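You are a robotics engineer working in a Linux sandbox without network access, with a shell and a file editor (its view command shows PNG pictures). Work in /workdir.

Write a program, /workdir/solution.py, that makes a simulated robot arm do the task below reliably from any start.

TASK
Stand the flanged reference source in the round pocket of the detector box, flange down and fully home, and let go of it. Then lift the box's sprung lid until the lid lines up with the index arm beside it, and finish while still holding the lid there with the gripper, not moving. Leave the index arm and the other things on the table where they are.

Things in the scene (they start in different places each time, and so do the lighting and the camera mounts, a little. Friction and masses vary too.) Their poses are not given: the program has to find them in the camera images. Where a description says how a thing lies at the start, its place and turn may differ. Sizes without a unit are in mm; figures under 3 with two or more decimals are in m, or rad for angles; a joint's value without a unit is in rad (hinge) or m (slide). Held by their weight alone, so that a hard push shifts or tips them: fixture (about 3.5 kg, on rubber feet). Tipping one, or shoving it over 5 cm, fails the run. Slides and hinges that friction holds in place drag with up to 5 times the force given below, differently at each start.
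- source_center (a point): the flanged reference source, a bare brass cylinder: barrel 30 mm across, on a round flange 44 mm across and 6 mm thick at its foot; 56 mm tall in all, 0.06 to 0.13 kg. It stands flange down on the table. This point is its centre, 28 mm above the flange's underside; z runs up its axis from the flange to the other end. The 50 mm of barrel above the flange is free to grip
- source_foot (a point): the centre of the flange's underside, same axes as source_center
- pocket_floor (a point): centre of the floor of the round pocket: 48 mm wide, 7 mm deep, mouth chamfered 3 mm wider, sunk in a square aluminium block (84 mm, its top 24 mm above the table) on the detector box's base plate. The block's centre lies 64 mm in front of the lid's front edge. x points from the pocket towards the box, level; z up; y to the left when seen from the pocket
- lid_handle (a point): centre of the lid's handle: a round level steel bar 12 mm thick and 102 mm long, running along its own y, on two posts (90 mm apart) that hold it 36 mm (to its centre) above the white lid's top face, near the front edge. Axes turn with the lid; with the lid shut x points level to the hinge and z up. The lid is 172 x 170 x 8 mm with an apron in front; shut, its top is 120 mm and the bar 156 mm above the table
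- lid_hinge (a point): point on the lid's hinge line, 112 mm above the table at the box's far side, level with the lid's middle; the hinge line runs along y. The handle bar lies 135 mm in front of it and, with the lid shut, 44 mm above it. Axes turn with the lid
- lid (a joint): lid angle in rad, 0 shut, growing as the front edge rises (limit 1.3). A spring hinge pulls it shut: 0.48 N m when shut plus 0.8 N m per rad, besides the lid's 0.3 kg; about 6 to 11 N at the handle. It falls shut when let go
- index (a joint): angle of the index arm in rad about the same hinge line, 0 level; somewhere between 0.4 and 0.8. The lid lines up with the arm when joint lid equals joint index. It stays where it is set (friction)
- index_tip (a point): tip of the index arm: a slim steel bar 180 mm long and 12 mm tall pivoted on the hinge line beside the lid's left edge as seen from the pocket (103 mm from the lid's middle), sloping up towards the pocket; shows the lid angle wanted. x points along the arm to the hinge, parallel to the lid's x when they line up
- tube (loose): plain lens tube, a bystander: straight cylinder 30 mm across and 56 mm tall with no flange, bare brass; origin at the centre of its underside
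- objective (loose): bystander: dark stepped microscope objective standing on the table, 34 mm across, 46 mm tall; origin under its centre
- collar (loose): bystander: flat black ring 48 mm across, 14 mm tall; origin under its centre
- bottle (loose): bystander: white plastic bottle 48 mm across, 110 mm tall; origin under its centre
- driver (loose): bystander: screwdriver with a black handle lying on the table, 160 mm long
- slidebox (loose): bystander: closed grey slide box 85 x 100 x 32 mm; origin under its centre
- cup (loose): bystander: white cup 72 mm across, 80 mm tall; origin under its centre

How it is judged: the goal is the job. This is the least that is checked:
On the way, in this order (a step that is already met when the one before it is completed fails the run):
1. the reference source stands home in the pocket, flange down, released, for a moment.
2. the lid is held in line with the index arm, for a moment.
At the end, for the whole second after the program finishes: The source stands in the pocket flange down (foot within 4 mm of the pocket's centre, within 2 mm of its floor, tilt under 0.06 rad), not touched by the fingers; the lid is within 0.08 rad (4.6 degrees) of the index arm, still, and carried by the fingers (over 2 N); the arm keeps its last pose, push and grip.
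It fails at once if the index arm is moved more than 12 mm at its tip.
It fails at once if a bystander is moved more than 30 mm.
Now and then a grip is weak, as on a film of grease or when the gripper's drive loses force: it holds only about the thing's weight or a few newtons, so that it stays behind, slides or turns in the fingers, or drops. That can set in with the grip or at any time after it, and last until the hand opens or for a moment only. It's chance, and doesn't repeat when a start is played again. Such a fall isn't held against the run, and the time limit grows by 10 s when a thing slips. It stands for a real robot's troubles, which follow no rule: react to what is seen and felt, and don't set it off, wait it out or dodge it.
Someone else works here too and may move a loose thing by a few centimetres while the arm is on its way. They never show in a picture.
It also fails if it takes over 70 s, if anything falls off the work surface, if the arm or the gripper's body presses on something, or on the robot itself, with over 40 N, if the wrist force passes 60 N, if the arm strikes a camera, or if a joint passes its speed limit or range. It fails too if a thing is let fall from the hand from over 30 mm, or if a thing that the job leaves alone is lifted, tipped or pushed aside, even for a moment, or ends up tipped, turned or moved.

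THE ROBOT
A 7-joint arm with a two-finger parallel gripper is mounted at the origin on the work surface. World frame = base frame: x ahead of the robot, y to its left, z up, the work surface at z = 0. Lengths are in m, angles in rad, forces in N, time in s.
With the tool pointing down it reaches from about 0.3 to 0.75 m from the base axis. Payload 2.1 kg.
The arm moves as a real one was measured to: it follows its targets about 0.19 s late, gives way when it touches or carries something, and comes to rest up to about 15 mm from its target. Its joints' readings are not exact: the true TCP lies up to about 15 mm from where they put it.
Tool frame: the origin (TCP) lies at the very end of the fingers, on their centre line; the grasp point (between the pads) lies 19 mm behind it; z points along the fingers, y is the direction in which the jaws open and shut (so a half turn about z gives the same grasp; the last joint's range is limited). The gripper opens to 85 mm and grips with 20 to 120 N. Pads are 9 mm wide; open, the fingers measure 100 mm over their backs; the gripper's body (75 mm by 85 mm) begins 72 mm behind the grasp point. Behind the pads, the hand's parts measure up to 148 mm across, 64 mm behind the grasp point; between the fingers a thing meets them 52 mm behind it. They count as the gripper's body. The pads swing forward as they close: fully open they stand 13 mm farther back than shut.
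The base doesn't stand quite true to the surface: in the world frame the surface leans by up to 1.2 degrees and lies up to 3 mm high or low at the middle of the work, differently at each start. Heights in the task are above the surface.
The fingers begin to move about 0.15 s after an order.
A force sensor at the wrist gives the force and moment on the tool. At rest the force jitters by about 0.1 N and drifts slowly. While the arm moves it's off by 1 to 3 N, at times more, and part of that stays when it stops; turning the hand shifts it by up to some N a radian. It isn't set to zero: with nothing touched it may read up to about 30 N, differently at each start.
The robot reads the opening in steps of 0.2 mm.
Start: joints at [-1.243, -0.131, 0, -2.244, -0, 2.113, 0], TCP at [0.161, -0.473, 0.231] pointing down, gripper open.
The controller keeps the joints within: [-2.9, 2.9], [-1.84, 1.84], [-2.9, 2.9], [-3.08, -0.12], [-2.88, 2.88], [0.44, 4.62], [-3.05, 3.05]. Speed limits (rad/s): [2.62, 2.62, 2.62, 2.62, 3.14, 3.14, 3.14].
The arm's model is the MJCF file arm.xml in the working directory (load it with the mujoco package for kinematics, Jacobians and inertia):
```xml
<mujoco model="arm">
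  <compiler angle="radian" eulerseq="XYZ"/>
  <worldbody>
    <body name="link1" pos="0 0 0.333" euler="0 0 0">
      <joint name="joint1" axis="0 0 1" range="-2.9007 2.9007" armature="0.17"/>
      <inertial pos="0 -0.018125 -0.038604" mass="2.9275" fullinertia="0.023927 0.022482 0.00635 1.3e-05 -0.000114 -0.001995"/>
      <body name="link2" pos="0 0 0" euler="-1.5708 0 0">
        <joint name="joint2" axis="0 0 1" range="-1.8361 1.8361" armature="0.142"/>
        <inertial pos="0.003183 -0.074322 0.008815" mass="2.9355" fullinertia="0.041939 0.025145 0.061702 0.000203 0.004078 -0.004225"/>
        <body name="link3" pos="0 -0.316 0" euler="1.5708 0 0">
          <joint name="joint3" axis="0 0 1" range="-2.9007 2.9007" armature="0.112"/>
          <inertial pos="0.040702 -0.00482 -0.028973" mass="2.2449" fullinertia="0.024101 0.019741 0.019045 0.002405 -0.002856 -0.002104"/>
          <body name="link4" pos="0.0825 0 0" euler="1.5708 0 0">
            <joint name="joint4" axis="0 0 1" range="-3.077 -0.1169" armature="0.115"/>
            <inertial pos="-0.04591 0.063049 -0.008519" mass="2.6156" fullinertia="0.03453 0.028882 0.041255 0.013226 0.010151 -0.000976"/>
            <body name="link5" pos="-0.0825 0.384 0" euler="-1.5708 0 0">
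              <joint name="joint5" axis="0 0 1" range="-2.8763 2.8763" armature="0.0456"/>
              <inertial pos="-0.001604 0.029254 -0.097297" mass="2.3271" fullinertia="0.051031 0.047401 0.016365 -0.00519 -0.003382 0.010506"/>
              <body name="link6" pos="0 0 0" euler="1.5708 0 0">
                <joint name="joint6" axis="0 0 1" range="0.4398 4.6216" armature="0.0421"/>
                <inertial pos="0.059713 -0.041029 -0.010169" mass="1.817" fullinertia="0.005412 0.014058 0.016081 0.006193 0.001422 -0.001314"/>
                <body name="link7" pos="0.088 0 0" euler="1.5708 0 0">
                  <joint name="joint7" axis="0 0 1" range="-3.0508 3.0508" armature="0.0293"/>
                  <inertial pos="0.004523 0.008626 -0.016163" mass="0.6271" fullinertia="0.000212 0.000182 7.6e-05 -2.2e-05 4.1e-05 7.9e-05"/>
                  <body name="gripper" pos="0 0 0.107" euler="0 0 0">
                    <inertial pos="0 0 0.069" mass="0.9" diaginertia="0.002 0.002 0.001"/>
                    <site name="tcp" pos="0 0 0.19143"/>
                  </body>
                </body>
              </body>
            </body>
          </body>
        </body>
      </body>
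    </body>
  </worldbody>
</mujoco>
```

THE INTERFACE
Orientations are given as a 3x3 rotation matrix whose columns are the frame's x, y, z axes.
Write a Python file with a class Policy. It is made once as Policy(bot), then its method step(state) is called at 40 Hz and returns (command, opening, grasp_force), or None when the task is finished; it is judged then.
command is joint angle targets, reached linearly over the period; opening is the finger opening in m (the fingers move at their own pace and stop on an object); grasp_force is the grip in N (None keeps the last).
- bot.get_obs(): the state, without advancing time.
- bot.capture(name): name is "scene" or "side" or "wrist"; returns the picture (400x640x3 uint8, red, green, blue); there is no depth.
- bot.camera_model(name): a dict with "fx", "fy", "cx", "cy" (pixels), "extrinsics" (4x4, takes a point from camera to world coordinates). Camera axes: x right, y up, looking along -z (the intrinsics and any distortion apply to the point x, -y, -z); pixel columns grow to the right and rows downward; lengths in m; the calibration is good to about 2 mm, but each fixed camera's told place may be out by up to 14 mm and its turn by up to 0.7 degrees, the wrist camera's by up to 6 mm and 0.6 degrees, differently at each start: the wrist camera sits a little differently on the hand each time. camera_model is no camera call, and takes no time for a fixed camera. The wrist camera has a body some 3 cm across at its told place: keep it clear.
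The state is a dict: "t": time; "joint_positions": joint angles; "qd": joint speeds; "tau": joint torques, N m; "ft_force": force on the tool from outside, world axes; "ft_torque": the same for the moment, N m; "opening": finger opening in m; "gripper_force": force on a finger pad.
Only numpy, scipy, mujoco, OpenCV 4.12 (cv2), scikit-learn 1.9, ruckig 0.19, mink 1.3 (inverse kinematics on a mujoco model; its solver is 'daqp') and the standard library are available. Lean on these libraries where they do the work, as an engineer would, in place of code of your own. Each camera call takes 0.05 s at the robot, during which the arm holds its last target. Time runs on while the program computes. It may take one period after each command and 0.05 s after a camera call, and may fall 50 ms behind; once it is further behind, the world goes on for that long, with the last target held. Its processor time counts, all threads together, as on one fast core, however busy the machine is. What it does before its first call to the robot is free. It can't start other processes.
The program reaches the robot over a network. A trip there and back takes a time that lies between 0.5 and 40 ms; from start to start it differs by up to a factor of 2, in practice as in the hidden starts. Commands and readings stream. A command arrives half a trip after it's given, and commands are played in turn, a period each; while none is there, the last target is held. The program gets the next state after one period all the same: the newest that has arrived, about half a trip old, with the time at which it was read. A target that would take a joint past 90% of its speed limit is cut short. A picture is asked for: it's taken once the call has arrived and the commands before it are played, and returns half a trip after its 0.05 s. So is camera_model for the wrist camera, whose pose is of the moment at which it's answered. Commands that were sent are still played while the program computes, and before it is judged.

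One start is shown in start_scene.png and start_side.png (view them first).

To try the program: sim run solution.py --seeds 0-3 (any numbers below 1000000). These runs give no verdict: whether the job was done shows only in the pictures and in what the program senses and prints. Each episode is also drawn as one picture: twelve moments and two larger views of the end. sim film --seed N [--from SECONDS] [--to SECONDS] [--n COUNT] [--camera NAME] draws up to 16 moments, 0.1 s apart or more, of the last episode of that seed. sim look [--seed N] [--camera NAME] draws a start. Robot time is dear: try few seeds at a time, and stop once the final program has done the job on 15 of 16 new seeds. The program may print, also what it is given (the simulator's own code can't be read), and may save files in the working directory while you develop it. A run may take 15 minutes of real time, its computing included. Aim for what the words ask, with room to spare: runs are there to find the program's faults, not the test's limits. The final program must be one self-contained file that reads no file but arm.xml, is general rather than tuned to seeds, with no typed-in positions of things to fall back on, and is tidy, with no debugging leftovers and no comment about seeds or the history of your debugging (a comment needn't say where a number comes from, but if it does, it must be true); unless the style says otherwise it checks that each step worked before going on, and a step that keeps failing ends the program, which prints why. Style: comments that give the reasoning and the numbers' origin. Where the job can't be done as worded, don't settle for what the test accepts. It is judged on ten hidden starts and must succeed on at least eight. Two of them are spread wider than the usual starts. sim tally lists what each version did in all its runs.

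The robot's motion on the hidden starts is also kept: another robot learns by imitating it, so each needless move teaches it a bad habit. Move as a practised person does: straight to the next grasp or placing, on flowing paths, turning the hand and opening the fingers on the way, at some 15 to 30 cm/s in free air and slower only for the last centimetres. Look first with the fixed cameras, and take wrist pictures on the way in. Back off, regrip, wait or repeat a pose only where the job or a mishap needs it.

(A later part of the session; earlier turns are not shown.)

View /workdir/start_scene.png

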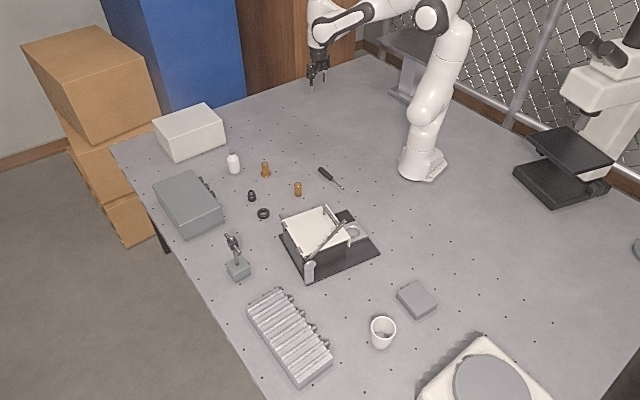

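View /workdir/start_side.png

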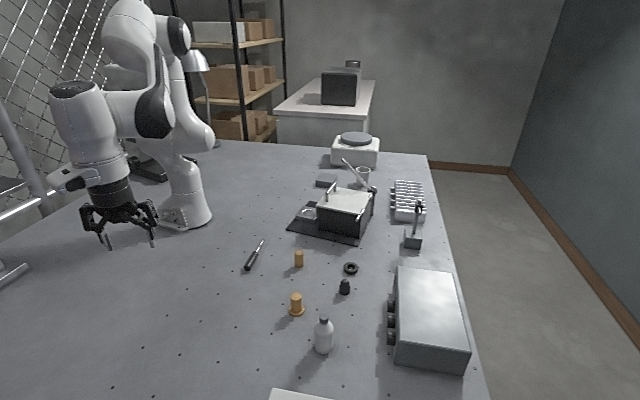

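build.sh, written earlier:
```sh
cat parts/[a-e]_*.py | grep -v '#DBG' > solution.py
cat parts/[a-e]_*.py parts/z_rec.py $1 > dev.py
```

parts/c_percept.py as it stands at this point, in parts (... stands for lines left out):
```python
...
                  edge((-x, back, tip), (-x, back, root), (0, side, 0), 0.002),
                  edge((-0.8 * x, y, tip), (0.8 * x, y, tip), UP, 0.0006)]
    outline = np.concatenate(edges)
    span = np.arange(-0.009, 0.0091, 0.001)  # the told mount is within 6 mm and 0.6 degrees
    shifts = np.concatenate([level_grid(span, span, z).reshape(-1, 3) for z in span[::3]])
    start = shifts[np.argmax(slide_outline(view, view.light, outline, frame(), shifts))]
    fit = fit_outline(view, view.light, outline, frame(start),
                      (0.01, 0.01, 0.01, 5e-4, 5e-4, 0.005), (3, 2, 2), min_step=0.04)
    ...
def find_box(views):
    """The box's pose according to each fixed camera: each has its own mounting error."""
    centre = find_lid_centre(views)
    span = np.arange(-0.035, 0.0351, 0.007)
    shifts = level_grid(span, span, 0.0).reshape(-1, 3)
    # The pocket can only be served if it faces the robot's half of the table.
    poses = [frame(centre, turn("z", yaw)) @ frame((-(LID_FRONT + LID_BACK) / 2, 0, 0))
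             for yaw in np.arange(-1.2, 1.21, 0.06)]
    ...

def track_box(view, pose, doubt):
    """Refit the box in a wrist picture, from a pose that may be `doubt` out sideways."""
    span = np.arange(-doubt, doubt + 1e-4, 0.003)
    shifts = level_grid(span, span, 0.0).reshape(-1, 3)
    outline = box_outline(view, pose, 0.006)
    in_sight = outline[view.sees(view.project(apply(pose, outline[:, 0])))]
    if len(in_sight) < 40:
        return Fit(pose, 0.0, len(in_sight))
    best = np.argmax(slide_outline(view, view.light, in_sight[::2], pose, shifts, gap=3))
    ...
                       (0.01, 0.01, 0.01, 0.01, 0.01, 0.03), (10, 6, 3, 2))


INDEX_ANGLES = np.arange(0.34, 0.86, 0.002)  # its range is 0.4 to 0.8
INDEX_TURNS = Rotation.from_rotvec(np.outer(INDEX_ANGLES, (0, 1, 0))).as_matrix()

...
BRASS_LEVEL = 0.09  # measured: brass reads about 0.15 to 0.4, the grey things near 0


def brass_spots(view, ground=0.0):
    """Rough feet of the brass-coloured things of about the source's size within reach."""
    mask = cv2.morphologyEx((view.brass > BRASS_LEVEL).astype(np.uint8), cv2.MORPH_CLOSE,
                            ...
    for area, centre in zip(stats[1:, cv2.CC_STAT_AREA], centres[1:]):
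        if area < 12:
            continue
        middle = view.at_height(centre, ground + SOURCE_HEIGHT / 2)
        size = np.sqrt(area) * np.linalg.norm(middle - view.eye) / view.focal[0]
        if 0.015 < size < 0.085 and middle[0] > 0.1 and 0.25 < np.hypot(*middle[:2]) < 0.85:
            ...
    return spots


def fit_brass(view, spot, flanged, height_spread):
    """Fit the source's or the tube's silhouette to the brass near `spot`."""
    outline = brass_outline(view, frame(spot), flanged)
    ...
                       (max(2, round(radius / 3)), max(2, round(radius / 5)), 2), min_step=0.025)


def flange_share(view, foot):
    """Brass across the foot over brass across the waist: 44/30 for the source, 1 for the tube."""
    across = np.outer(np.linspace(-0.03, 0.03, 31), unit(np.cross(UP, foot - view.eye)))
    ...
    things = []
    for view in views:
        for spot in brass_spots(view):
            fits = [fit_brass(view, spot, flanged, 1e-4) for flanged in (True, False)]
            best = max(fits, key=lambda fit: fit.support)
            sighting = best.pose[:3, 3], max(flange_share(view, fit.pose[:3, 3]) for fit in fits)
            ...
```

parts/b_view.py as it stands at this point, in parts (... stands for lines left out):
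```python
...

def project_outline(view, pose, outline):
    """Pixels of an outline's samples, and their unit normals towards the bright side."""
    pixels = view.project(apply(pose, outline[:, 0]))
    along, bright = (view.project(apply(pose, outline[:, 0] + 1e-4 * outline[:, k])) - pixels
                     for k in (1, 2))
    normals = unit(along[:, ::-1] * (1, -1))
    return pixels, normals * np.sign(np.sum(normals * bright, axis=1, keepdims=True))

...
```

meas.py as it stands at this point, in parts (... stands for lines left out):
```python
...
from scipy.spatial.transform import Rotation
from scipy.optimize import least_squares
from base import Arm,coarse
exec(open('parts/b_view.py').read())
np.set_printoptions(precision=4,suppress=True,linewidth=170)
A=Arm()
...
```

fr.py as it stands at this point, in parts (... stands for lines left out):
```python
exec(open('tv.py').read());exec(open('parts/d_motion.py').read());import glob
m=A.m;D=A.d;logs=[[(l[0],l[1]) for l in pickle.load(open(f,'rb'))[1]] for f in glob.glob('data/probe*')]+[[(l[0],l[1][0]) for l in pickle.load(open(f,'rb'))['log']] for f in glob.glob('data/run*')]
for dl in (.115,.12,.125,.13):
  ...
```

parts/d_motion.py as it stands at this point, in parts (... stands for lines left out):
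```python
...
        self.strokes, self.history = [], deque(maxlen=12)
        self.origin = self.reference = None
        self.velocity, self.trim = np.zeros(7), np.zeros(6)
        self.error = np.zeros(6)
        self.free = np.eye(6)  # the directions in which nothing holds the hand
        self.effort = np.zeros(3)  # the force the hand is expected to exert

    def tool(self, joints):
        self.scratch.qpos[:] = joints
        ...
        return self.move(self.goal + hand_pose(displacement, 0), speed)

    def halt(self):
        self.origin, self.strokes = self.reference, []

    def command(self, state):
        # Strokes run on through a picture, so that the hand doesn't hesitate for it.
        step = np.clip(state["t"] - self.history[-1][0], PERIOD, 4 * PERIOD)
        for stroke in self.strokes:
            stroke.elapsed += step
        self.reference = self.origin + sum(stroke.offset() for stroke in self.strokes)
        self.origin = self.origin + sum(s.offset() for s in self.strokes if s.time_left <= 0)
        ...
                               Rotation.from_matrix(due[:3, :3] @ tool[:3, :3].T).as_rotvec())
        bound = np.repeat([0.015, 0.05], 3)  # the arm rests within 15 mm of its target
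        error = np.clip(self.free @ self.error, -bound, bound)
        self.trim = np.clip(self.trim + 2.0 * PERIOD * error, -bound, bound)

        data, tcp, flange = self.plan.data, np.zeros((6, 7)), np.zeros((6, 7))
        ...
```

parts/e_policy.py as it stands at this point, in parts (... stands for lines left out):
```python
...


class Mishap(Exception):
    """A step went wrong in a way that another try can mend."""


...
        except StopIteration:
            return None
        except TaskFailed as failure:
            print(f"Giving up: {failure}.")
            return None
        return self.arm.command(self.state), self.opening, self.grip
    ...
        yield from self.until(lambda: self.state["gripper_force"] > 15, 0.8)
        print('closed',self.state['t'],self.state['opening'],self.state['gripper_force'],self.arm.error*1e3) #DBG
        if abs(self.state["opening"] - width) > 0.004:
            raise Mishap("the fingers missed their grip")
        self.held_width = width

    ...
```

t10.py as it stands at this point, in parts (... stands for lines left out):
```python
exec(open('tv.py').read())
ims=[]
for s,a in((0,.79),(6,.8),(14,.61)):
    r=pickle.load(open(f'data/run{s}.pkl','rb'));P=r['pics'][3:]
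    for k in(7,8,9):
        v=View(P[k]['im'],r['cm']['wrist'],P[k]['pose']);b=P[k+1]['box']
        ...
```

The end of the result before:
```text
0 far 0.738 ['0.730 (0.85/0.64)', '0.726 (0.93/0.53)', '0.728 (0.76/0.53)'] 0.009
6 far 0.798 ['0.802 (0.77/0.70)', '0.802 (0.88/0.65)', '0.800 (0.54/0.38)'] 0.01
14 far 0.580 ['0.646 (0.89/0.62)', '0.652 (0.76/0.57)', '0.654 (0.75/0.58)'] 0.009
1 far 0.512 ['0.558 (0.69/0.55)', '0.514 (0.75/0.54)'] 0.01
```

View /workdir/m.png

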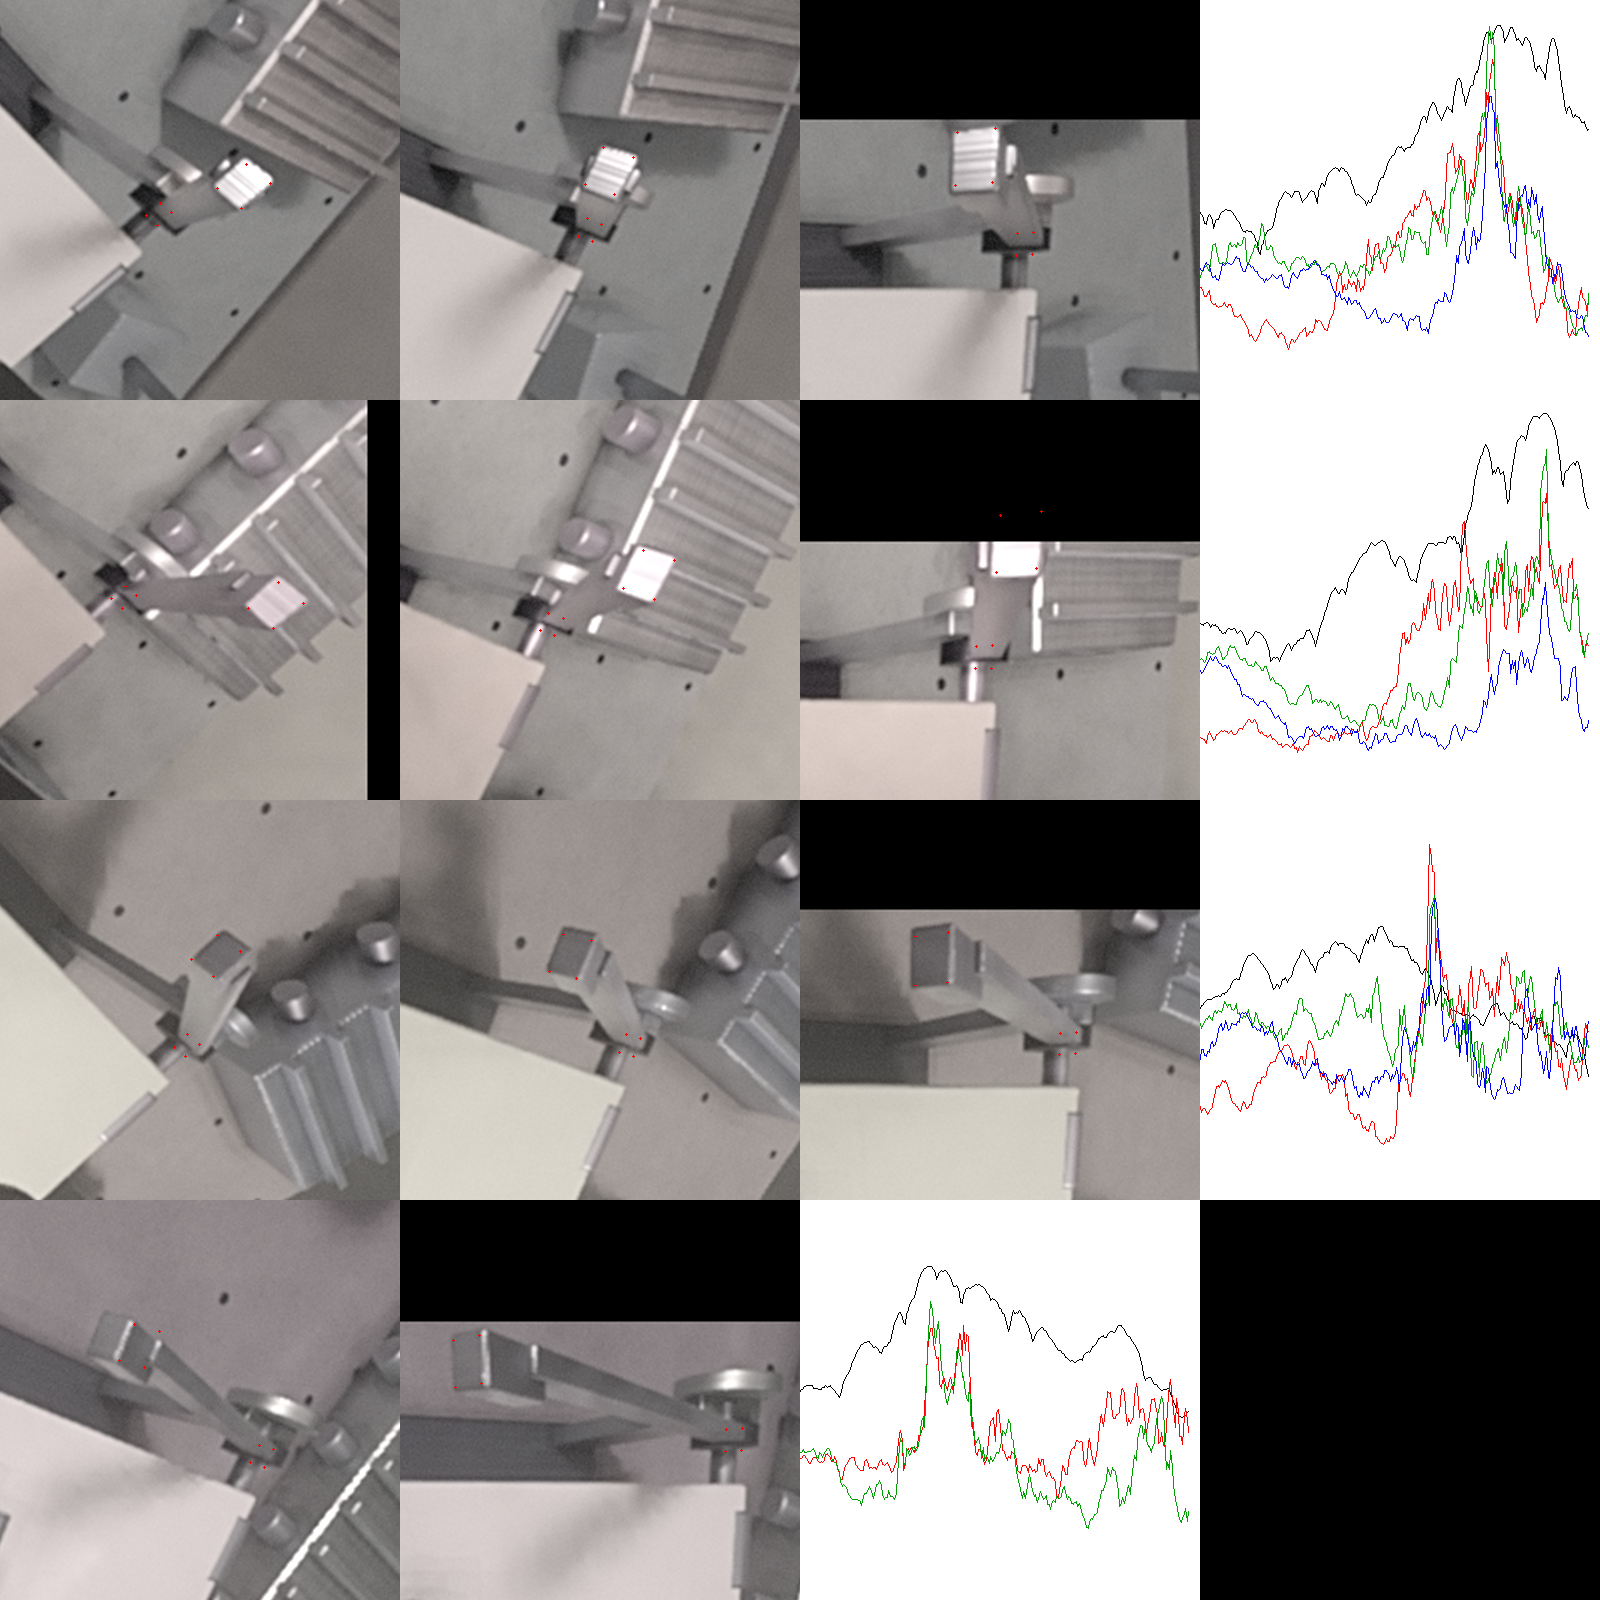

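```bash
cd /workdir; python - <<'E'
s=open('parts/c_percept.py').read()
a=s.index("def fit_brass(");b=s.index("def flange_share")
s=s[:a]+'''def fit_brass(view, guesses, shifts, spread, flanged=True):
    """Fit the source's or the tube's silhouette from the best of some guesses and shifts."""
    scores = [slide_outline(view, view.brass, brass_outline(view, guess, flanged), guess, shifts)
              for guess in guesses]
    guess, shift = np.unravel_index(np.argmax(scores), np.shape(scores))
    pose = frame(shifts[shift]) @ guesses[guess]
    radius = BARREL_RADIUS * view.focal[0] / np.linalg.norm(pose[:3, 3] - view.eye)  # in pixels
    return fit_outline(view, view.brass, brass_outline(view, pose, flanged), pose, spread,
                       (max(2, round(radius / 3)), max(2, round(radius / 5)), 2), min_step=0.025)


def fit_standing(view, spot, height_spread):
    """The fits of the source and of the tube, standing near `spot`."""
    spread = (0.02, 0.02, height_spread, 0.02, 0.02, 1e-4)
    return [fit_brass(view, [frame(spot)], level_shifts(0.015, 0.003), spread, flanged)
            for flanged in (True, False)]


def fit_lying(view, spot):
    """Fit the source on its side, where it rests on the rims of its flange and its barrel."""
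    droop = np.arctan2(FLANGE_RADIUS - BARREL_RADIUS, SOURCE_HEIGHT - FLANGE_HEIGHT)
    middle = spot + UP * (FLANGE_RADIUS + BARREL_RADIUS) / 2
    guesses = [frame(middle, turn("z", heading) @ turn("y", np.pi / 2 + droop))
               @ frame(-UP * SOURCE_HEIGHT / 2) for heading in np.arange(0, 2 * np.pi, np.pi / 10)]
    return fit_brass(view, guesses, level_shifts(0.012, 0.003), (0.02, 0.02, 0.006, 0.02, 0.02, 0.3))


def find_source(view, expected, may_lie):
    """The source's pose in a wrist picture, or None. Looks near `expected` first."""
    for spot in sorted(brass_spots(view), key=lambda s: np.linalg.norm(s - expected)):
        source, tube = fit_standing(view, spot, 0.01)
        if may_lie and source.support < 0.9:
            source = max(source, fit_lying(view, spot), key=lambda fit: fit.support)
        print('src',P6(source.pose),source[1:],tube[1:]) #DBG
        if source.support > max(0.65, tube.support) and source.count > 25:
            return source.pose
    return None


def find_held(view, tool, held):
    """The source's pose in the tool frame, given where it last was (`held`)."""
    fit = fit_brass(view, [tool @ held], level_shifts(0.002, 0.002), (0.003,) * 3 + (0.03,) * 3)
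    if fit.support < 0.8:
        # In a weak grip it slides along the fingers or swings about the line between the pads.
        pads = frame((0, 0, -0.019))
        guesses = [tool @ pads @ frame(rotation=turn("y", swing)) @ np.linalg.inv(pads) @ held
                   for swing in np.arange(-0.6, 0.61, 0.1)]
        shifts = np.array([(x, 0, z) for x in np.arange(-0.008, 0.0081, 0.002)
                           for z in np.arange(-0.016, 0.033, 0.004)]) @ tool[:3, :3].T
        moved = fit_brass(view, guesses, shifts, (0.005,) * 3 + (0.08,) * 3)
        if moved.support > fit.support + 0.1:
            fit = moved
    print('held',P6(np.linalg.inv(tool) @ fit.pose),fit[1:]) #DBG
    return np.linalg.inv(tool) @ fit.pose if fit.support > 0.55 else held


def is_seated(box, source):
    """Whether the source is down in the pocket: caught on the rim it is 7 mm up, or tilts 0.16."""
    local = np.linalg.inv(box) @ source
    print('seated?',P6(local)) #DBG
    return (np.hypot(*local[:2, 3]) < 0.004 and local[2, 3] < POCKET_FLOOR + 0.004
            and local[2, 2] > np.cos(0.1))


'''+s[b:]
s=s.replace("fits = [fit_brass(view, spot, flanged, 1e-4) for flanged in (True, False)]","fits = fit_standing(view, spot, 1e-4)")
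s=s.replace("def brass_spots(view, ground=0.0):","def brass_spots(view):").replace("ground + SOURCE","SOURCE")
s=s.replace("""    span = np.arange(-0.035, 0.0351, 0.007)
    shifts = level_grid(span, span, 0.0).reshape(-1, 3)
""","    shifts = level_shifts(0.035, 0.007)\n").replace("""    span = np.arange(-doubt, doubt + 1e-4, 0.003)
    shifts = level_grid(span, span, 0.0).reshape(-1, 3)
""","    shifts = level_shifts(doubt, 0.003)\n").replace("""    span = np.arange(-0.009, 0.0091, 0.001)  # the told mount is within 6 mm and 0.6 degrees
    shifts = np.concatenate([level_grid(span, span, z).reshape(-1, 3) for z in span[::3]])
""","""    # The told mount is within 6 mm and 0.6 degrees, which is 8 mm at the pads.
    shifts = np.concatenate([level_shifts(0.009, 0.001) + z * UP
                             for z in np.linspace(-0.009, 0.009, 7)])
""")
s=s.replace("""    in_sight = outline[view.sees(view.project(apply(pose, outline[:, 0])))]
""","""    pixels = view.project(apply(pose, outline[:, 0]))
    uncovered = sample(view.brass, pixels) < BRASS_LEVEL
    outline, in_sight = outline[uncovered], outline[uncovered & view.sees(pixels)]
""")
s=s.replace('''INDEX_ANGLES = np''','''def measure_lid(view, box, angle):
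    """The raised lid's angle in a wrist picture, or None if it is nowhere near `angle`."""
    edges = [edge((LID_FRONT, -LID_HALF, APRON_EDGE), (LID_FRONT, LID_HALF, APRON_EDGE), (1, 0, 0), 0.004),
             edge((LID_BACK, -0.04, LID_TOP), (LID_BACK, 0.04, LID_TOP), (-1, 0, 0), 0.004)]
    for y in (LID_HALF, -LID_HALF):
        edges += [edge((LID_FRONT, y, LID_TOP), end, (0, -np.sign(y), 0), 0.004)
                  for end in ((LID_BACK, y, LID_TOP), (LID_FRONT, y, APRON_EDGE))]
    outline = np.concatenate(edges)
    outline[:, 0] -= HINGE
    pose = box @ lid_frame(angle)
    shifts = level_shifts(0.012, 0.002)  # the joints' errors have changed since the box was seen
    pose[:3, 3] += shifts[np.argmax(slide_outline(view, view.light, outline, pose, shifts, gap=3))]
    fit = fit_outline(view, view.light, outline, pose, (0.004,) * 3 + (0.03,) * 3, (12, 6, 3, 2), 0.04)
    lid = np.linalg.inv(box) @ fit.pose
    bar = apply(lid, BAR_FROM_HINGE) - HINGE
    print('lid',P6(lid),fit[1:],angle,np.arctan2(lid[0,2],lid[2,2]),bar_angle(bar)) #DBG
    return bar_angle(bar) if fit.support > 0.5 else None


def bar_angle(bar):
    """The lid angle that puts the handle at `bar`, taken from the hinge in the box's axes."""
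    return np.arctan2(bar[2], -bar[0]) - np.arctan2(BAR_FROM_HINGE[2], -BAR_FROM_HINGE[0])


# ---------------------------------------------------------------- the index arm

INDEX_ANGLES = np''')
open('parts/c_percept.py','w').write(s)
s=open('parts/b_view.py').read()
s=s.replace("def edge(",'''def level_shifts(reach, step):
    span = np.arange(-reach, reach + step / 2, step)
    return level_grid(span, span, 0.0).reshape(-1, 3)


def edge(''')
open('parts/b_view.py','w').write(s)
s=open('parts/d_motion.py').read()
s=s.replace("stroke.elapsed += step","stroke.elapsed += step * self.pace").replace("        self.error = np.zeros(6)\n","        self.error = np.zeros(6)  # how far the hand is from where it should be by now\n        self.pace = 1.0  # the rate at which the strokes are played\n")
s=s.replace("        self.origin, self.strokes = self.reference, []\n",'''        self.origin, self.strokes, self.pace = self.reference, [], 1.0

    def expect(self, free=np.eye(6), effort=np.zeros(3)):
        """Say in which directions the hand is free to move, and what force it has to exert."""
        self.free, self.effort = free, effort
''').replace("""        self.free = np.eye(6)  # the directions in which nothing holds the hand
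        self.effort = np.zeros(3)  # the force the hand is expected to exert
""","        self.expect()\n")
s=s.replace("        self.trim = np.clip","        # A slow integrator takes up what the model misses; the delay makes a fast one ring.\n        self.trim = np.clip")
open('parts/d_motion.py','w').write(s)
E
cat > parts/e_policy.py <<'E'
# ---------------------------------------------------------------- hand poses and routes

# Points on the hand in the tool frame: x, y (each mirrored) and z of the fingertips, the
# knuckles, the linkage at its widest, the body and the wrist; then the camera's housing.
HAND_POINTS = np.array(
    [(a * x, b * y, z) for a in (1, 0, -1) for b in (1, 0, -1)
     for x, y, z in ((0.005, 0.038, 0), (0.014, 0.05, -0.055), (0.02, 0.072, -0.083),
                     (0.038, 0.043, -0.091), (0.045, 0.045, -0.2), (0.06, 0.06, -0.28))]
    + [(-0.09, y, -0.16) for y in (-0.05, 0, 0.05)])
GRIP_POINT = 0.036 * UP  # on the source: above its centre of mass, so that it hangs upright
GRIP_DEPTH = 0.014  # the fingertips reach this far past what they grip

# The hand turns with the lid, so that the bar doesn't roll in the pads. Starting leant towards
# the robot keeps the wrist within reach at the top, where the lid has turned by up to 0.8.
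HANDLE_LEAN = -0.5


def pitched_pose(point, yaw, pitch, in_hand):
    """The hand pose that puts the tool point `in_hand` at `point`, leant towards `yaw`."""
    pose = hand_pose(point, yaw, turn("z", yaw) @ (0, pitch, 0))
    pose[:3] -= hand_frame(pose)[:3, :3] @ in_hand
    return pose


def backed_off(pose, distance):
    return pose - hand_pose(distance * hand_frame(pose)[:3, 2], 0)


def handle_pose(box, angle):
    """The hand on the lid's bar, with the camera on the index arm's side."""
    bar = apply(box @ lid_frame(angle), BAR_FROM_HINGE)
    pose = hand_pose(bar, yaw_of(box) - np.pi / 2, (HANDLE_LEAN + angle) * box[:3, 1])
    return backed_off(pose, -GRIP_DEPTH)


def lid_effort(angle):
    """Force along the handle's arc: the spring, and the lid's 0.3 kg at about mid length."""
    return (0.48 + 0.8 * angle + 0.3 * 9.81 * 0.09 * np.cos(angle)) / np.linalg.norm(BAR_FROM_HINGE)


def is_standing(source):
    return source[2, 2] > np.cos(0.7)  # tilted further than this it falls over


def route(box, start, goal):
    """Waypoints to `goal`: straight, or round a front corner of the box if that is in the way."""
    clearance = box_clearance(box, np.linspace(start[:3], goal[:3], 40))
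    if clearance.min() > min(0.058, clearance[0], clearance[-1]) - 0.003:
        return [goal]
    side = np.sign(apply(np.linalg.inv(box), (start[:3] + goal[:3]) / 2)[1])
    corner = apply(box, (-0.005, side * (LID_HALF + 0.07), goal[2]))
    return [np.append(corner, (start[3:] + goal[3:]) / 2), goal]


# ---------------------------------------------------------------- the job

FAST, NEAR, FINE = 0.28, 0.12, 0.03  # m/s: in free air, closing in, and into contact
SOURCE_OPENING, BAR_OPENING = 0.060, 0.040  # about 15 mm to spare on either side
GRIP_FORCE = 50.0  # several times the lid's 11 N
BUMP_FORCE = 22.0  # above the lid's pull plus the sensor's wander, far below the 60 N limit
TRIES = 6


class Mishap(Exception):
    """A step went wrong in a way that another try can mend."""


class Policy:
    """The steps are generators that yield once per control period."""

    def __init__(self, bot):
        self.bot, self.arm = bot, Arm()
        self.script = self.job()
        self.state = self.lens = self.mount = self.force_zero = None
        self.forces = deque(maxlen=3)
        self.opening = FULL_OPENING
        self.box = self.source = self.free_spot = self.tube = self.bottle = None
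        self.index_evidence = 0.0
        self.gripped_width = None
        self.held = None  # the source's pose in the tool frame while it is in the hand
        self.handled = self.seated = False

    def step(self, state):
        self.state = state
        self.forces.append(state["ft_force"])
        try:
            next(self.script)
        except StopIteration:
            return None
        except TaskFailed as failure:
            print(f"Giving up: {failure}.")
            return None
        return self.arm.command(self.state), self.opening, GRIP_FORCE

    def job(self):
        self.survey()
        trouble = None
        for _ in range(TRIES):
            try:
                if trouble:
                    yield from self.recover()
                if not self.seated:
                    yield from self.place_source()
                yield from self.grasp_handle()
                yield from self.lift_lid()
                return
            except Mishap as mishap:
                trouble = str(mishap)
                print(f"At {self.state['t']:.1f} s {trouble}.")
        raise TaskFailed(f"{TRIES} tries went wrong, the last because {trouble}")

    # ---- feeling and waiting

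    @property
    def tool(self):
        return self.arm.tool(self.state["joint_positions"])

    @property
    def force(self):
        return np.median(self.forces, axis=0) - self.force_zero

    def grip_is_empty(self):
        """Squeezed hard, the pads read up to 4 mm less than what they hold (measured)."""
        return self.state["opening"] < self.gripped_width - 0.007

    def until(self, done, timeout=8.0, watchful=True):
        deadline = self.state["t"] + timeout
        while not done() and self.state["t"] < deadline:
            yield
            if watchful and self.gripped_width and self.grip_is_empty():
                raise Mishap("the grip slipped")
            if watchful and np.linalg.norm(self.force) > BUMP_FORCE:
                self.give_way()
                raise Mishap("the hand bumped into something")

    def arriving(self, early=0.0, watchful=True):
        """Wait until the motion has `early` seconds left, so that the next can blend in."""
        yield from self.until(lambda: self.arm.time_left <= early, watchful=watchful)

    def pause(self, seconds):
        yield from self.until(lambda: False, seconds)

    def give_way(self):
        """Stop where the hand actually is, which takes the pressure off."""
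        self.arm.halt()
        self.arm.shift(self.tool[:3, 3] - self.arm.goal[:3], FAST)

    def brake(self):
        for self.arm.pace in np.linspace(1, 0, 9)[1:]:
            if self.arm.time_left > 0:
                yield
        self.arm.halt()

    def close_on(self, width):
        self.opening = 0.0
        yield from self.until(lambda: self.state["gripper_force"] > GRIP_FORCE / 3, 0.9)
        print('closed',self.state['t'],self.state['opening'],self.state['gripper_force'],self.arm.error*1e3) #DBG
        if abs(self.state["opening"] - width) > 0.006:
            raise Mishap("the fingers missed their grip")
        if self.state["gripper_force"] <= GRIP_FORCE / 3:
            raise Mishap("the grip stayed weak")
        self.gripped_width = width

    def let_go(self, opening):
        clear = min(self.state["opening"] + 0.003, opening - 0.002)
        self.opening, self.gripped_width, self.held = opening, None, None
        yield from self.until(lambda: self.state["opening"] > clear, 1.5, watchful=False)
        if self.state["opening"] <= clear:
            raise TaskFailed("the fingers do not open")
        self.arm.expect()

    def touch_down(self, goal):
        """Lower towards `goal` until the source bears on something."""
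        self.arm.move(goal, FINE)
        self.arm.expect(free=np.diag([1.0, 1, 0, 1, 1, 1]))
        yield from self.pause(0.25)  # the force reading is only steady once the hand is slow
        hanging = min(self.force[2], 2.0)
        yield from self.until(lambda: self.force[2] > hanging + 3.5, self.arm.time_left + 0.25)
        print('touch',self.state['t'],hanging,self.force,self.arm.time_left) #DBG
        self.arm.halt()

    # ---- seeing

    def fixed_views(self):
        return [View(self.bot.capture(name), self.bot.camera_model(name))
                for name in ("scene", "side")]

    def look(self):
        """A wrist picture, and the tool's pose when it was taken: 0.05 s before it returns."""
        before = self.state
        picture = self.bot.capture("wrist")
        self.state = after = self.bot.get_obs()
        path = CubicHermiteSpline(*([before[k], after[k]] for k in ("t", "joint_positions", "qd")))
        tool = self.arm.tool(path(max(after["t"] - 0.05, before["t"])))
        view = View(picture, self.lens, tool @ self.mount)
        hide_hand(view, tool, after["opening"])
        return view, tool

    def survey(self):
        views = self.fixed_views()
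        boxes = find_box(views)
        self.index_evidence = sum(map(index_from_afar, views, boxes))
        self.box = frame(np.mean([box[:3, 3] for box in boxes], axis=0),
                         turn("z", np.mean([yaw_of(box) for box in boxes])))
        for view, box in zip(views, boxes):  # make the two cameras agree, at least at the box
            view.pose[:3, 3] += self.box[:3, 3] - box[:3, 3]
        brass = find_brass(views)
        if not brass:
            raise TaskFailed("the fixed cameras show nothing made of brass")
        self.source, self.tube = frame(brass[0]), brass[1] if len(brass) > 1 else None
        self.first_views = views
        self.bottle = find_bottle(views, self.box, brass[0])
        self.lens = self.bot.camera_model("wrist")
        told = np.linalg.inv(self.tool) @ self.lens["extrinsics"]
        self.mount = calibrate_mount(View(self.bot.capture("wrist"), self.lens, told),
                                     self.state["opening"])
        self.state = self.bot.get_obs()
        self.force_zero = self.state["ft_force"]
        self.arm.start(self.state)

    def see_source(self):
        """Update the loose source's pose. Returns how far that moved it, or None if unseen."""
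        view, _ = self.look()
        expected = self.source[:3, 3]
        seen = find_source(view, expected, may_lie=self.handled)
        if seen is None:
            return None
        moved = np.linalg.norm((apply(seen, GRIP_POINT) - apply(self.source, GRIP_POINT))[:2])
        self.source = seen
        if self.tube is not None and np.linalg.norm(seen[:3, 3] - self.tube) < 0.03 < moved:
            self.tube = expected  # the fixed cameras had mixed the two up
            self.bottle = find_bottle(self.first_views, self.box, seen[:3, 3])
        return moved

    def see_box(self, doubt):
        """Update the box's pose, and the held source's. Returns the view, or None if unseen."""
        view, tool = self.look()
        if self.held is not None:
            self.held = find_held(view, tool, self.held)
        for reach in (doubt, 0.045):
            fit = track_box(view, self.box, reach)
            print('box',round(self.state['t'],2),P6(fit.pose),fit[1:],apply(np.linalg.inv(fit.pose),tool[:3,3])*1e3,self.arm.error[:3]*1e3) #DBG
            if fit.support > 0.55:
                self.box = fit.pose
                return view
        return None

    # ---- choosing poses

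    def room(self, pose):
        """The hand's clearance from the tall things, counted up to the 30 mm that is ample."""
        points = apply(hand_frame(pose), HAND_POINTS)
        local = apply(np.linalg.inv(self.box), points)
        # The box with its hinge pin, the handle, and all the places the index arm may be in.
        gaps = [np.linalg.norm(local - np.clip(local, low, high), axis=1) for low, high in (
            ((LID_FRONT, -0.10, 0), (LID_BACK, 0.10, LID_TOP)),
            ((0.09, -0.051, LID_TOP), (0.102, 0.051, 0.162)),
            ((LID_FRONT, 0.095, LID_TOP), (LID_BACK, 0.125, 0.25)))]
        for foot, radius, height in ((self.bottle, 0.024, 0.110),
                                     (self.tube, BARREL_RADIUS, SOURCE_HEIGHT)):
            if foot is not None:
                gaps.append(np.maximum(np.linalg.norm(points[:, :2] - foot[:2], axis=1) - radius,
                                       points[:, 2] - height))
        return min(np.min(gaps), 0.03)

    def roomiest(self, options):
        """Of (pose, cost in m of room) pairs, the pose with most room and least needless turning."""
        x, y = options[0][0][:2]
        on_the_way = (np.arctan2(y, x) + yaw_of(self.box)) / 2
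        return max(options, key=lambda o: self.room(o[0]) - o[1] - 0.008 * abs(o[0][3] - on_the_way))[0]

    def choose_grasp(self):
        """The hand pose for gripping the source, less the grip point's position."""
        point, axis = apply(self.source, GRIP_POINT), self.source[:3, 2]
        if is_standing(self.source):
            # A leaning grip is only for a source that has fallen close against the box.
            pitches = (0, -0.35) if box_clearance(self.box, point) < 0.055 else (0,)
            options = [(pitched_pose(point, yaw, pitch, -GRIP_DEPTH * UP), 0.01 * abs(pitch))
                       for yaw in np.arange(-1.6, 1.61, 0.08) for pitch in pitches]
        else:
            # Leaning over its top end now halves the lean needed to stand it up.
            yaw = np.arctan(axis[1] / axis[0])
            options = [(pitched_pose(point, yaw, np.sign(axis[0]) * lean, -0.008 * UP), -0.03 * lean)
                       for lean in (0.75, 0.55, 0.35)]
        return self.roomiest(options) - hand_pose(point, 0)

    def standing_pose(self, foot, yaw):
        """The hand pose that holds the source upright with its foot at `foot`."""
        swing = np.arctan2(self.held[0, 2], -self.held[2, 2])
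        # A tilt under 0.05 rights itself on release, as does what a lean of 1.0 leaves over.
        pitch = 0.0 if abs(swing) < 0.05 else np.clip(-swing, -1.0, 1.0)
        return pitched_pose(foot, yaw, pitch, self.held[:3, 3])

    def over_pocket(self, height):
        return self.standing_pose(apply(self.box, height * UP), yaw_of(self.box))

    def suits_pocket(self):
        pose = self.over_pocket(POCKET_FLOOR)
        return np.linalg.norm(pose[4:]) < 0.45 and self.room(pose) > 0.012

    def steer(self, goal, speed):
        """Head for `goal`, with the sideways part in a stroke of its own that ends sooner."""
        along = hand_frame(goal)[:3, 2]
        self.arm.move(backed_off(goal, along @ (goal - self.arm.goal)[:3]), speed)
        self.arm.move(goal, speed)

    def travel(self, goal):
        *corners, last = route(self.box, self.arm.goal, goal)
        for corner in corners:
            self.arm.move(corner, FAST)
            yield from self.arriving(0.5)
        self.arm.move(last, FAST)

    # ---- the source

    def place_source(self):
        for _ in range(3):
            if self.held is None:
                yield from self.pick()
            if self.suits_pocket():
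                yield from self.carry_to_pocket()
            if self.suits_pocket():
                yield from self.seat()
                return
            yield from self.stand_on_table()
        raise Mishap("the source would not sit straight in the fingers")

    def pick(self):
        # Distance short of the grasp, speed, time left at the picture, and the correction that
        # can still be made from there. The first clears the bottle, the second the source.
        stages = ((0.118, FAST, 0.5, 0.04), (0.053, FAST, 0.35, 0.012), (0.0, NEAR, 0.3, 0.007))
        grasp = self.choose_grasp()

        def target(stage):
            return backed_off(grasp + hand_pose(apply(self.source, GRIP_POINT), 0), stages[stage][0])

        self.opening, stage = SOURCE_OPENING, 0
        yield from self.travel(target(0))
        for _ in range(9):
            _, _, early, slack = stages[stage]
            yield from self.arriving(early)
            moved = self.see_source()
            print('  stage',stage,moved,self.state['t']) #DBG
            if moved is None and stage == 1:  # from higher up a finger may be in front of it
                raise Mishap("the source was not where it was expected")
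            if moved and (moved > 0.015 or stage < 2 and not is_standing(self.source)):
                grasp = self.choose_grasp()
            if moved and moved > slack:
                if stage == 2:
                    self.arm.halt()
                stage = 0 if moved > stages[0][3] else 1
                self.arm.shift((target(stage)[2] - self.arm.goal[2]) * UP, FAST)
                yield from self.arriving(0.3)
                yield from self.travel(target(stage))
                yield from self.arriving(0.2)
            elif stage == 2:
                break
            else:
                stage += 1
                self.steer(target(stage), stages[stage][1])
        else:
            raise Mishap("the source would not keep still")
        self.arm.move(target(2), NEAR)
        yield from self.arriving(0.22)  # the fingers take longer than this to reach it
        yield from self.close_on(2 * BARREL_RADIUS)
        self.held = np.linalg.inv(self.tool) @ self.source
        if not self.handled:
            self.handled, self.free_spot = True, self.source[:3, 3]

    def lift_and_travel(self, pose_at):
        """Lift the source over the bystanders and set off for `pose_at(height of its foot)`."""
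        arm, height = self.arm, 0.075  # clears all but the bottle, and keeps a fall short
        if self.bottle is not None:
            first_leg = np.linspace(arm.goal, route(self.box, arm.goal, pose_at(height))[0], 40)
            if np.linalg.norm(first_leg[:, :2] - self.bottle[:2], axis=1)[2:].min() < 0.07:
                height = 0.13
        goal = pose_at(height)
        arm.shift((goal[2] - arm.goal[2]) * UP, FAST)
        yield from self.arriving(0.35)
        yield from self.travel(goal)
        return height

    def carry_to_pocket(self):
        height = yield from self.lift_and_travel(self.over_pocket)
        yield from self.arriving(0.5)
        self.see_box(0.03)
        if self.suits_pocket():
            self.arm.move(self.over_pocket(height), NEAR)
            yield from self.arriving(0.4)
            self.arm.move(self.over_pocket(BLOCK_TOP + 0.008), NEAR)

    def seat(self):
        for _ in range(3):
            yield from self.arriving(0.22)
            if self.see_box(0.006) is None:
                raise Mishap("the wrist camera did not find the pocket")
            if not self.suits_pocket():
                raise Mishap("the source turned in the fingers")
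            above = self.over_pocket(BLOCK_TOP + 0.008)
            far_out = np.linalg.norm((above - self.arm.goal)[:3]) > 0.006
            self.arm.move(above, NEAR)
            if far_out:
                yield from self.arriving(0.1)
            yield from self.touch_down(self.over_pocket(POCKET_FLOOR - 0.005))
            self.see_box(0.003)
            if is_seated(self.box, self.tool @ self.held):
                self.source, self.seated = self.tool @ self.held, True
                yield from self.let_go(BAR_OPENING + 0.005)
                return
            print('not home') #DBG
            self.arm.shift(0.012 * UP, NEAR)
            yield from self.arriving()
        raise Mishap("the flange did not go into the pocket")

    def stand_on_table(self):
        """Stand a source that is gripped askew where it first stood, to grip it afresh."""
        yaws = np.arange(-2.4, 1.7, 0.2)  # within the last joint's range
        pose = self.roomiest([(self.standing_pose(self.free_spot, yaw), 0) for yaw in yaws])

        def pose_at(height):
            return self.standing_pose(self.free_spot + height * UP, pose[3])

        yield from self.lift_and_travel(lambda height: pose_at(height + 0.04))  # it swings lower
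        yield from self.arriving(0.2)
        self.held = find_held(*self.look(), self.held)
        self.arm.move(pose_at(0.016), NEAR)
        yield from self.arriving(0.2)
        yield from self.touch_down(pose_at(-0.012))
        yield from self.let_go(SOURCE_OPENING)
        yield from self.pause(0.15)
        self.source = frame(self.free_spot)
        self.arm.shift(0.1 * UP, FAST)
        yield from self.arriving(0.3)

    # ---- the lid

    def grasp_handle(self):
        arm = self.arm
        ready = backed_off(handle_pose(self.box, 0), 0.06)
        if arm.goal[2] < LID_TOP:  # rise clear of the source before turning
            arm.shift((ready[2] - arm.goal[2]) * UP, FAST)
            yield from self.pause(0.25)
        arm.move(ready, FAST)
        verdicts = []
        for early in (0.7, 0.4):
            yield from self.arriving(early)
            self.opening = BAR_OPENING
            verdicts += self.study_box()
        if verdicts and not any(verdicts):
            self.seated = False
            raise Mishap("the source did not stay home in the pocket")
        self.steer(backed_off(handle_pose(self.box, 0), 0.022), NEAR)
        yield from self.arriving(0.3)
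        if not self.study_box():
            raise Mishap("the wrist camera did not find the handle")
        self.steer(handle_pose(self.box, 0), NEAR / 2)
        yield from self.arriving(0.2)
        yield from self.close_on(2 * BAR_RADIUS)

    def study_box(self):
        """Take in the box and the index arm. Returns [is the source home], or [] if unseen."""
        view = self.see_box(0.012)
        if view is None:
            return []
        self.index_evidence = self.index_evidence + index_from_near(view, self.box)
        e=index_from_near(view, self.box);print('index',INDEX_ANGLES[e.argmax()],e.max()) #DBG
        fit = fit_brass(view, [self.box @ frame(POCKET_FLOOR * UP)], level_shifts(0.008, 0.002),
                        (0.004, 0.004, 0.001, 0.03, 0.03, 1e-4))
        print('  in pocket',fit[1:]) #DBG
        return [fit.support > 0.4 and is_seated(self.box, fit.pose)]

    def commanded_angle(self):
        return self.arm.reference[4:] @ self.box[:2, 1] - HANDLE_LEAN

    def swing_lid(self, angle, watchful=True):
        """Take the gripped handle round the hinge to `angle`."""
        arm, start = self.arm, self.commanded_angle()
        # Gently: the wrist swings three times as far as the fingers do.
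        arm.follow(lambda share: handle_pose(self.box, start + share * (angle - start))
                   - handle_pose(self.box, start), NEAR, acceleration=0.2)

        def there():
            now = self.commanded_angle()
            arc = (self.box @ lid_frame(now))[:3, :3] @ unit(np.cross((0, 1, 0), BAR_FROM_HINGE))
            # Only errors along the arc are corrected: across it the hand yields to the hinge.
            arm.expect(free=np.pad(np.outer(arc, arc), (0, 3)), effort=arc * lid_effort(now))
            return arm.time_left <= 0

        yield from self.until(there, watchful=watchful)

    def lift_lid(self):
        index = INDEX_ANGLES[np.argmax(self.index_evidence)]
        yield from self.swing_lid(index)
        before = np.inf
        for _ in range(8):
            yield from self.pause(0.15)
            angle = measure_lid(self.look()[0], self.box, index)
            if angle is None or abs(self.commanded_angle() - angle) > 0.1:
                raise Mishap("the lid did not follow the hand")
            if abs(angle - index) > 0.025:  # a third of what is allowed
                yield from self.swing_lid(self.commanded_angle() + index - angle)
            elif abs(angle - before) < 0.004:
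                if self.state["gripper_force"] < GRIP_FORCE / 3:
                    raise Mishap("the grip on the handle went weak")
                print(f"Done: source home, lid held at {angle:.3f} rad, index arm at {index:.3f} rad.")
                return
            before = angle
        raise Mishap("the lid did not come to rest at the index arm")

    # ---- after a mishap

    def recover(self):
        """Get back to a state from which the unfinished step can start again."""
        arm = self.arm
        if np.linalg.norm(self.force) < BUMP_FORCE:
            yield from self.brake()
        holding = self.gripped_width and not self.grip_is_empty()
        if self.seated:
            if holding:  # lower the lid rather than let it slam
                yield from self.swing_lid(0.0, watchful=False)
            arm.expect()
            yield from self.let_go(BAR_OPENING)
            yield from self.arriving(watchful=False)
            return
        arm.expect()
        if holding:
            arm.shift(0.02 * UP, NEAR)
            yield from self.arriving(watchful=False)
            self.see_box(0.03)
            return
        yield from self.let_go(SOURCE_OPENING)
        arm.shift(max(0.14 - arm.goal[2], 0) * UP, FAST)
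        yield from self.arriving(watchful=False)
        self.source = frame(arm.goal[:3] * (1, 1, 0))
        if self.see_source() is not None:
            self.seated = is_seated(self.box, self.source)
            return
        spots = [spot for view in self.fixed_views() for spot in brass_spots(view)
                 if self.tube is None or not self.handled or np.linalg.norm(spot - self.tube) > 0.04]
        self.state = self.bot.get_obs()
        if not spots:
            raise Mishap("no camera showed the source")
        # What is under the hand has just been ruled out.
        self.source = frame(max(spots, key=lambda spot: np.linalg.norm(spot - arm.goal[:3])))
E
sh build.sh; cat > t14.py <<'E'
exec(open('dev.py').read())
import time
for s in(0,1,6,14):
    r=pickle.load(open(f'data/run{s}.pkl','rb'));print('seed',s);P=[p for p in r['pics'] if 'pose' in p]
    for k,p in enumerate(P):
        v=View(p['im'],r['cm']['wrist'],p['pose']);hide_hand(v,p['tool'],p['opening'])
        if k<3: find_source(v,p['tool'][:3,3],True)
        elif k<6: find_held(v,p['tool'],p['held'])
        elif not p['w']:
            b=track_box(v,p['box'],.012).pose;f=fit_brass(v,[b@frame(POCKET_FLOOR*UP)],level_shifts(.008,.002),(.004,.004,.001,.03,.03,1e-4));print(f[1:],end='');is_seated(b,f.pose)
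        if k==4: t=time.process_time();find_held(v,p['tool'],frame((0.003,0,-.012),turn('y',.3))@p['held']);print(' ^ from a wrong prior',time.process_time()-t)
    measure_lid(v,p['box'],r['index']);measure_lid(v,p['box'],r['index']+.06)
# joint speeds and margins at the handle over a wide spread of boxes
for rad,az,yaw in [(r,a,y) for r in(.38,.53) for a in(-.2,.7) for y in(-.45,.45)]:
    b=frame((rad*np.cos(az),rad*np.sin(az),0),turn('z',yaw));a=Arm();st=dict(t=0,joint_positions=np.array([-1.243,-.131,0,-2.244,0,2.113,0]));a.start(st);Q=[];E=[]
    def run():
        while a.time_left>0: st['t']+=.025;st['joint_positions']=a.plan.q;a.command(st);Q.append(a.plan.q);E.append(np.linalg.norm(a.tool(a.plan.q)[:3,3]-a.reference[:3]))
    a.move(hand_pose(b[:3,3]+.12*UP,yaw),.28);run();a.move(backed_off(handle_pose(b,0),.06),.28);run();a.move(handle_pose(b,0),.12);run();a.follow(lambda s:handle_pose(b,.8*s)-handle_pose(b,0),.12,.2);run();Q=np.array(Q)
    print(rad,az,yaw,abs(np.diff(Q,axis=0)).max(0)*40,Q.min(0),Q.max(0),round(max(E),4))
E
python t14.py | sed -E 's/([0-9]\.[0-9]{3})[0-9]+/\1/g'
```

```text
seed 0
src [ 519.2 -132.9    2.    -0.9   -0.1    0. ] (1.0, 69) (0.614, 70)
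src [ 519.4 -132.2    6.5   -0.3   -0.5    0. ] (1.0, 64) (0.4, 70)
src [ 520.5 -130.6    7.2   -0.3   -0.4    0. ] (1.0, 61) (0.385, 70)
held [  -2.2   -0.7   15.3 -180.    -0.4  -17.2] (0.851, 27)
held [   1.5    1.4   24.4 -177.5   -7.2  -17.2] (0.88, 25)
held [   0.7    0.7   18.3 -179.4   -0.7  -17.2] (0.730, 26)
 ^ from a wrong prior 0.024
held [   2.2    1.8   24.3 -180.     0.7  -17.7] (0.740, 27)
(0.880, 67)seated? [ 0.9  1.6 17.   1.5 -1.2 -0. ]
(0.901, 61)seated? [ 0.8  2.  17.4  1.6 -0.4 -0. ]
(0.833, 60)seated? [ 0.9  1.6 17.2  0.9  0.2  0. ]
(0.85, 60)seated? [ 1.1  2.1 17.6  1.3 -0.2 -0. ]
lid [230.9  -6.9 112.1  -0.3  46.1  -0.5] (1.0, 108) 0.806 0.803 0.803
lid [230.9  -6.8 110.8   0.1  49.   -0.4] (0.990, 107) 0.866 0.855 0.851
seed 1
src [ 537.2 -358.5    3.    -0.     0.1   -0. ] (1.0, 33) (0.580, 31)
src [ 537.6 -358.3    4.7   -1.     0.5   -0. ] (1.0, 62) (0.571, 70)
src [ 539.  -357.1    3.4   -1.1    0.6   -0. ] (0.982, 58) (0.457, 59)
held [ -0.8   1.2  19.4 179.9  -0.  -17. ] (1.0, 27)
held [ -0.6   0.9  19.1 179.9   0.1 -17. ] (0.814, 27)
held [ -0.8   1.   18.  178.2  -0.2 -17. ] (0.923, 26)
 ^ from a wrong prior 0.023
held [  -1.4    0.9   16.9 -180.     0.   -17. ] (1.0, 27)
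(0.865, 67)seated? [ 2.  -0.7 16.7 -0.  -2.4 -0. ]
(0.916, 60)seated? [ 2.1 -1.1 16.9 -1.1 -0.2 -0. ]
(0.883, 60)seated? [ 2.  -1.  17.2 -1.2 -0.3 -0. ]
lid [228.2  -7.7 112.8  -0.1  35.6  -0.5] (0.990, 107) 0.606 0.620 0.608
lid [228.3  -7.6 112.1  -0.   36.9  -0.4] (1.0, 107) 0.666 0.643 0.628
seed 6
src [ 401.  -328.9    3.8   -0.4    0.7   -0. ] (0.982, 58) (0.661, 62)
src [ 401.7 -328.5    8.4   -1.1    0.8   -0. ] (0.984, 64) (0.6, 70)
src [ 403.7 -327.6    5.5   -1.     0.6   -0. ] (1.0, 55) (0.614, 57)
held [   2.1    1.3   29.4 -178.4   -4.6  -20. ] (0.851, 27)
held [   2.     0.8   21.7 -180.    -0.3  -20.1] (0.807, 26)
held [  1.1   0.8  16.6 177.7   4.9 -20.1] (0.692, 26)
 ^ from a wrong prior 0.022
held [ -0.9   1.3  20.1 180.   -0.  -20. ] (0.814, 27)
(0.818, 66)seated? [-0.3 -1.8 17.1 -1.   0.   0. ]
(0.883, 60)seated? [-0.4 -1.9 17.  -1.4 -0.2 -0. ]
(0.9, 60)seated? [-0.2 -1.6 17.  -1.2  0.1  0. ]
(0.8, 60)seated? [-0.  -1.7 17.1 -1.5  0.4 -0. ]
lid [231.    6.2 112.4   0.1  47.2  -0.4] (0.711, 111) 0.830 0.824 0.825
lid [230.9   6.3 111.2   0.9  49.8   0.1] (0.736, 110) 0.890 0.868 0.866
seed 14
src [ 453.1 -322.1   12.1   -1.1    0.1   -0. ] (1.0, 34) (0.372, 43)
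src [ 455.2 -322.    13.5   -1.7   -0.8    0. ] (1.0, 64) (0.614, 70)
src [ 457.6 -321.     9.8   -1.5   -1.     0. ] (1.0, 58) (0.866, 60)
held [ -0.    0.7  20.2 179.9  -0.3 -11.4] (0.961, 26)
held [  0.2   1.   20.  179.8  -0.4 -11.4] (0.961, 26)
held [ -0.1   1.1  19.4 178.2  -1.9 -12. ] (0.925, 27)
 ^ from a wrong prior 0.021
held [  -0.1    0.7   19.6 -179.9   -0.2  -11.4] (1.0, 26)
(0.846, 65)seated? [ 1.5 -1.6 17.3 -0.2 -0.6 -0. ]
(0.816, 60)seated? [ 1.3 -1.6 17.1 -1.   0.1  0. ]
(0.783, 60)seated? [ 1.5 -1.2 17.3 -0.7  0.   0. ]
(0.85, 60)seated? [ 1.5 -1.4 17.4 -0.7 -0.2  0. ]
lid [228.6  -7.3 111.8  -0.5  35.1  -0.9] (0.962, 108) 0.614 0.612 0.598
lid [228.7  -7.3 111.   -0.3  37.   -0.9] (0.943, 107) 0.674 0.645 0.627
0.38 -0.2 -0.45 [0.7 0.6 0.1 1.1 1.3 1.2 1.8] [-1.2 -0.5 -0.  -2.9 -0.7  1.7 -0. ] [-0.2  0.3  0.  -1.7  0.   3.1  2.4] 0.0
0.38 -0.2 0.45 [0.7 0.6 0.1 0.9 1.4 1.  1.3] [-1.2 -0.5 -0.  -2.8 -0.1  1.7 -0.7] [ 0.1  0.2  0.  -1.9  0.9  2.8  1.2] 0.0
0.38 0.7 -0.45 [5.  1.6 6.8 0.8 6.5 1.4 4.4] [-1.2 -1.2 -0.  -3.  -0.6  1.9 -0. ] [ 0.7 -0.   0.8 -2.1  0.7  2.7  3. ] 0.000
0.38 0.7 0.45 [5.3 1.7 7.2 1.1 6.9 1.5 5.1] [-1.2 -1.2 -0.  -3.  -0.7  1.7 -0.5] [ 0.7  0.3  0.7 -1.7  0.7  3.1  2.4] 0.000
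0.53 -0.2 -0.45 [ 0.6 10.3  0.7 18.9  0.9  8.4  1.9] [-1.2 -0.2 -0.  -2.5 -0.5  1.1  0. ] [-0.2  1.2  0.  -0.2  0.1  3.   2.3] 0.017
0.53 -0.2 0.45 [0.6 0.7 0.  1.3 1.2 1.2 1.1] [-1.2 -0.2 -0.  -2.5 -0.1  1.5 -0.6] [ 0.   0.7  0.  -1.   0.8  2.8  1.1] 0.0
0.53 0.7 -0.45 [55.   5.4 54.7  0.8  4.4  4.6  2.7] [-2.1 -1.8 -0.  -2.9 -0.6  0.6  0. ] [ 0.7  0.1  1.7 -1.5  2.1  2.6  3. ] 0.006
0.53 0.7 0.45 [ 0.9 10.3  0.7 18.9  0.9  8.4  1.9] [-1.2 -0.8 -0.  -2.9 -0.5  1.1 -0.1] [ 0.7  1.2  0.  -0.2  0.1  3.   2.3] 0.017
```

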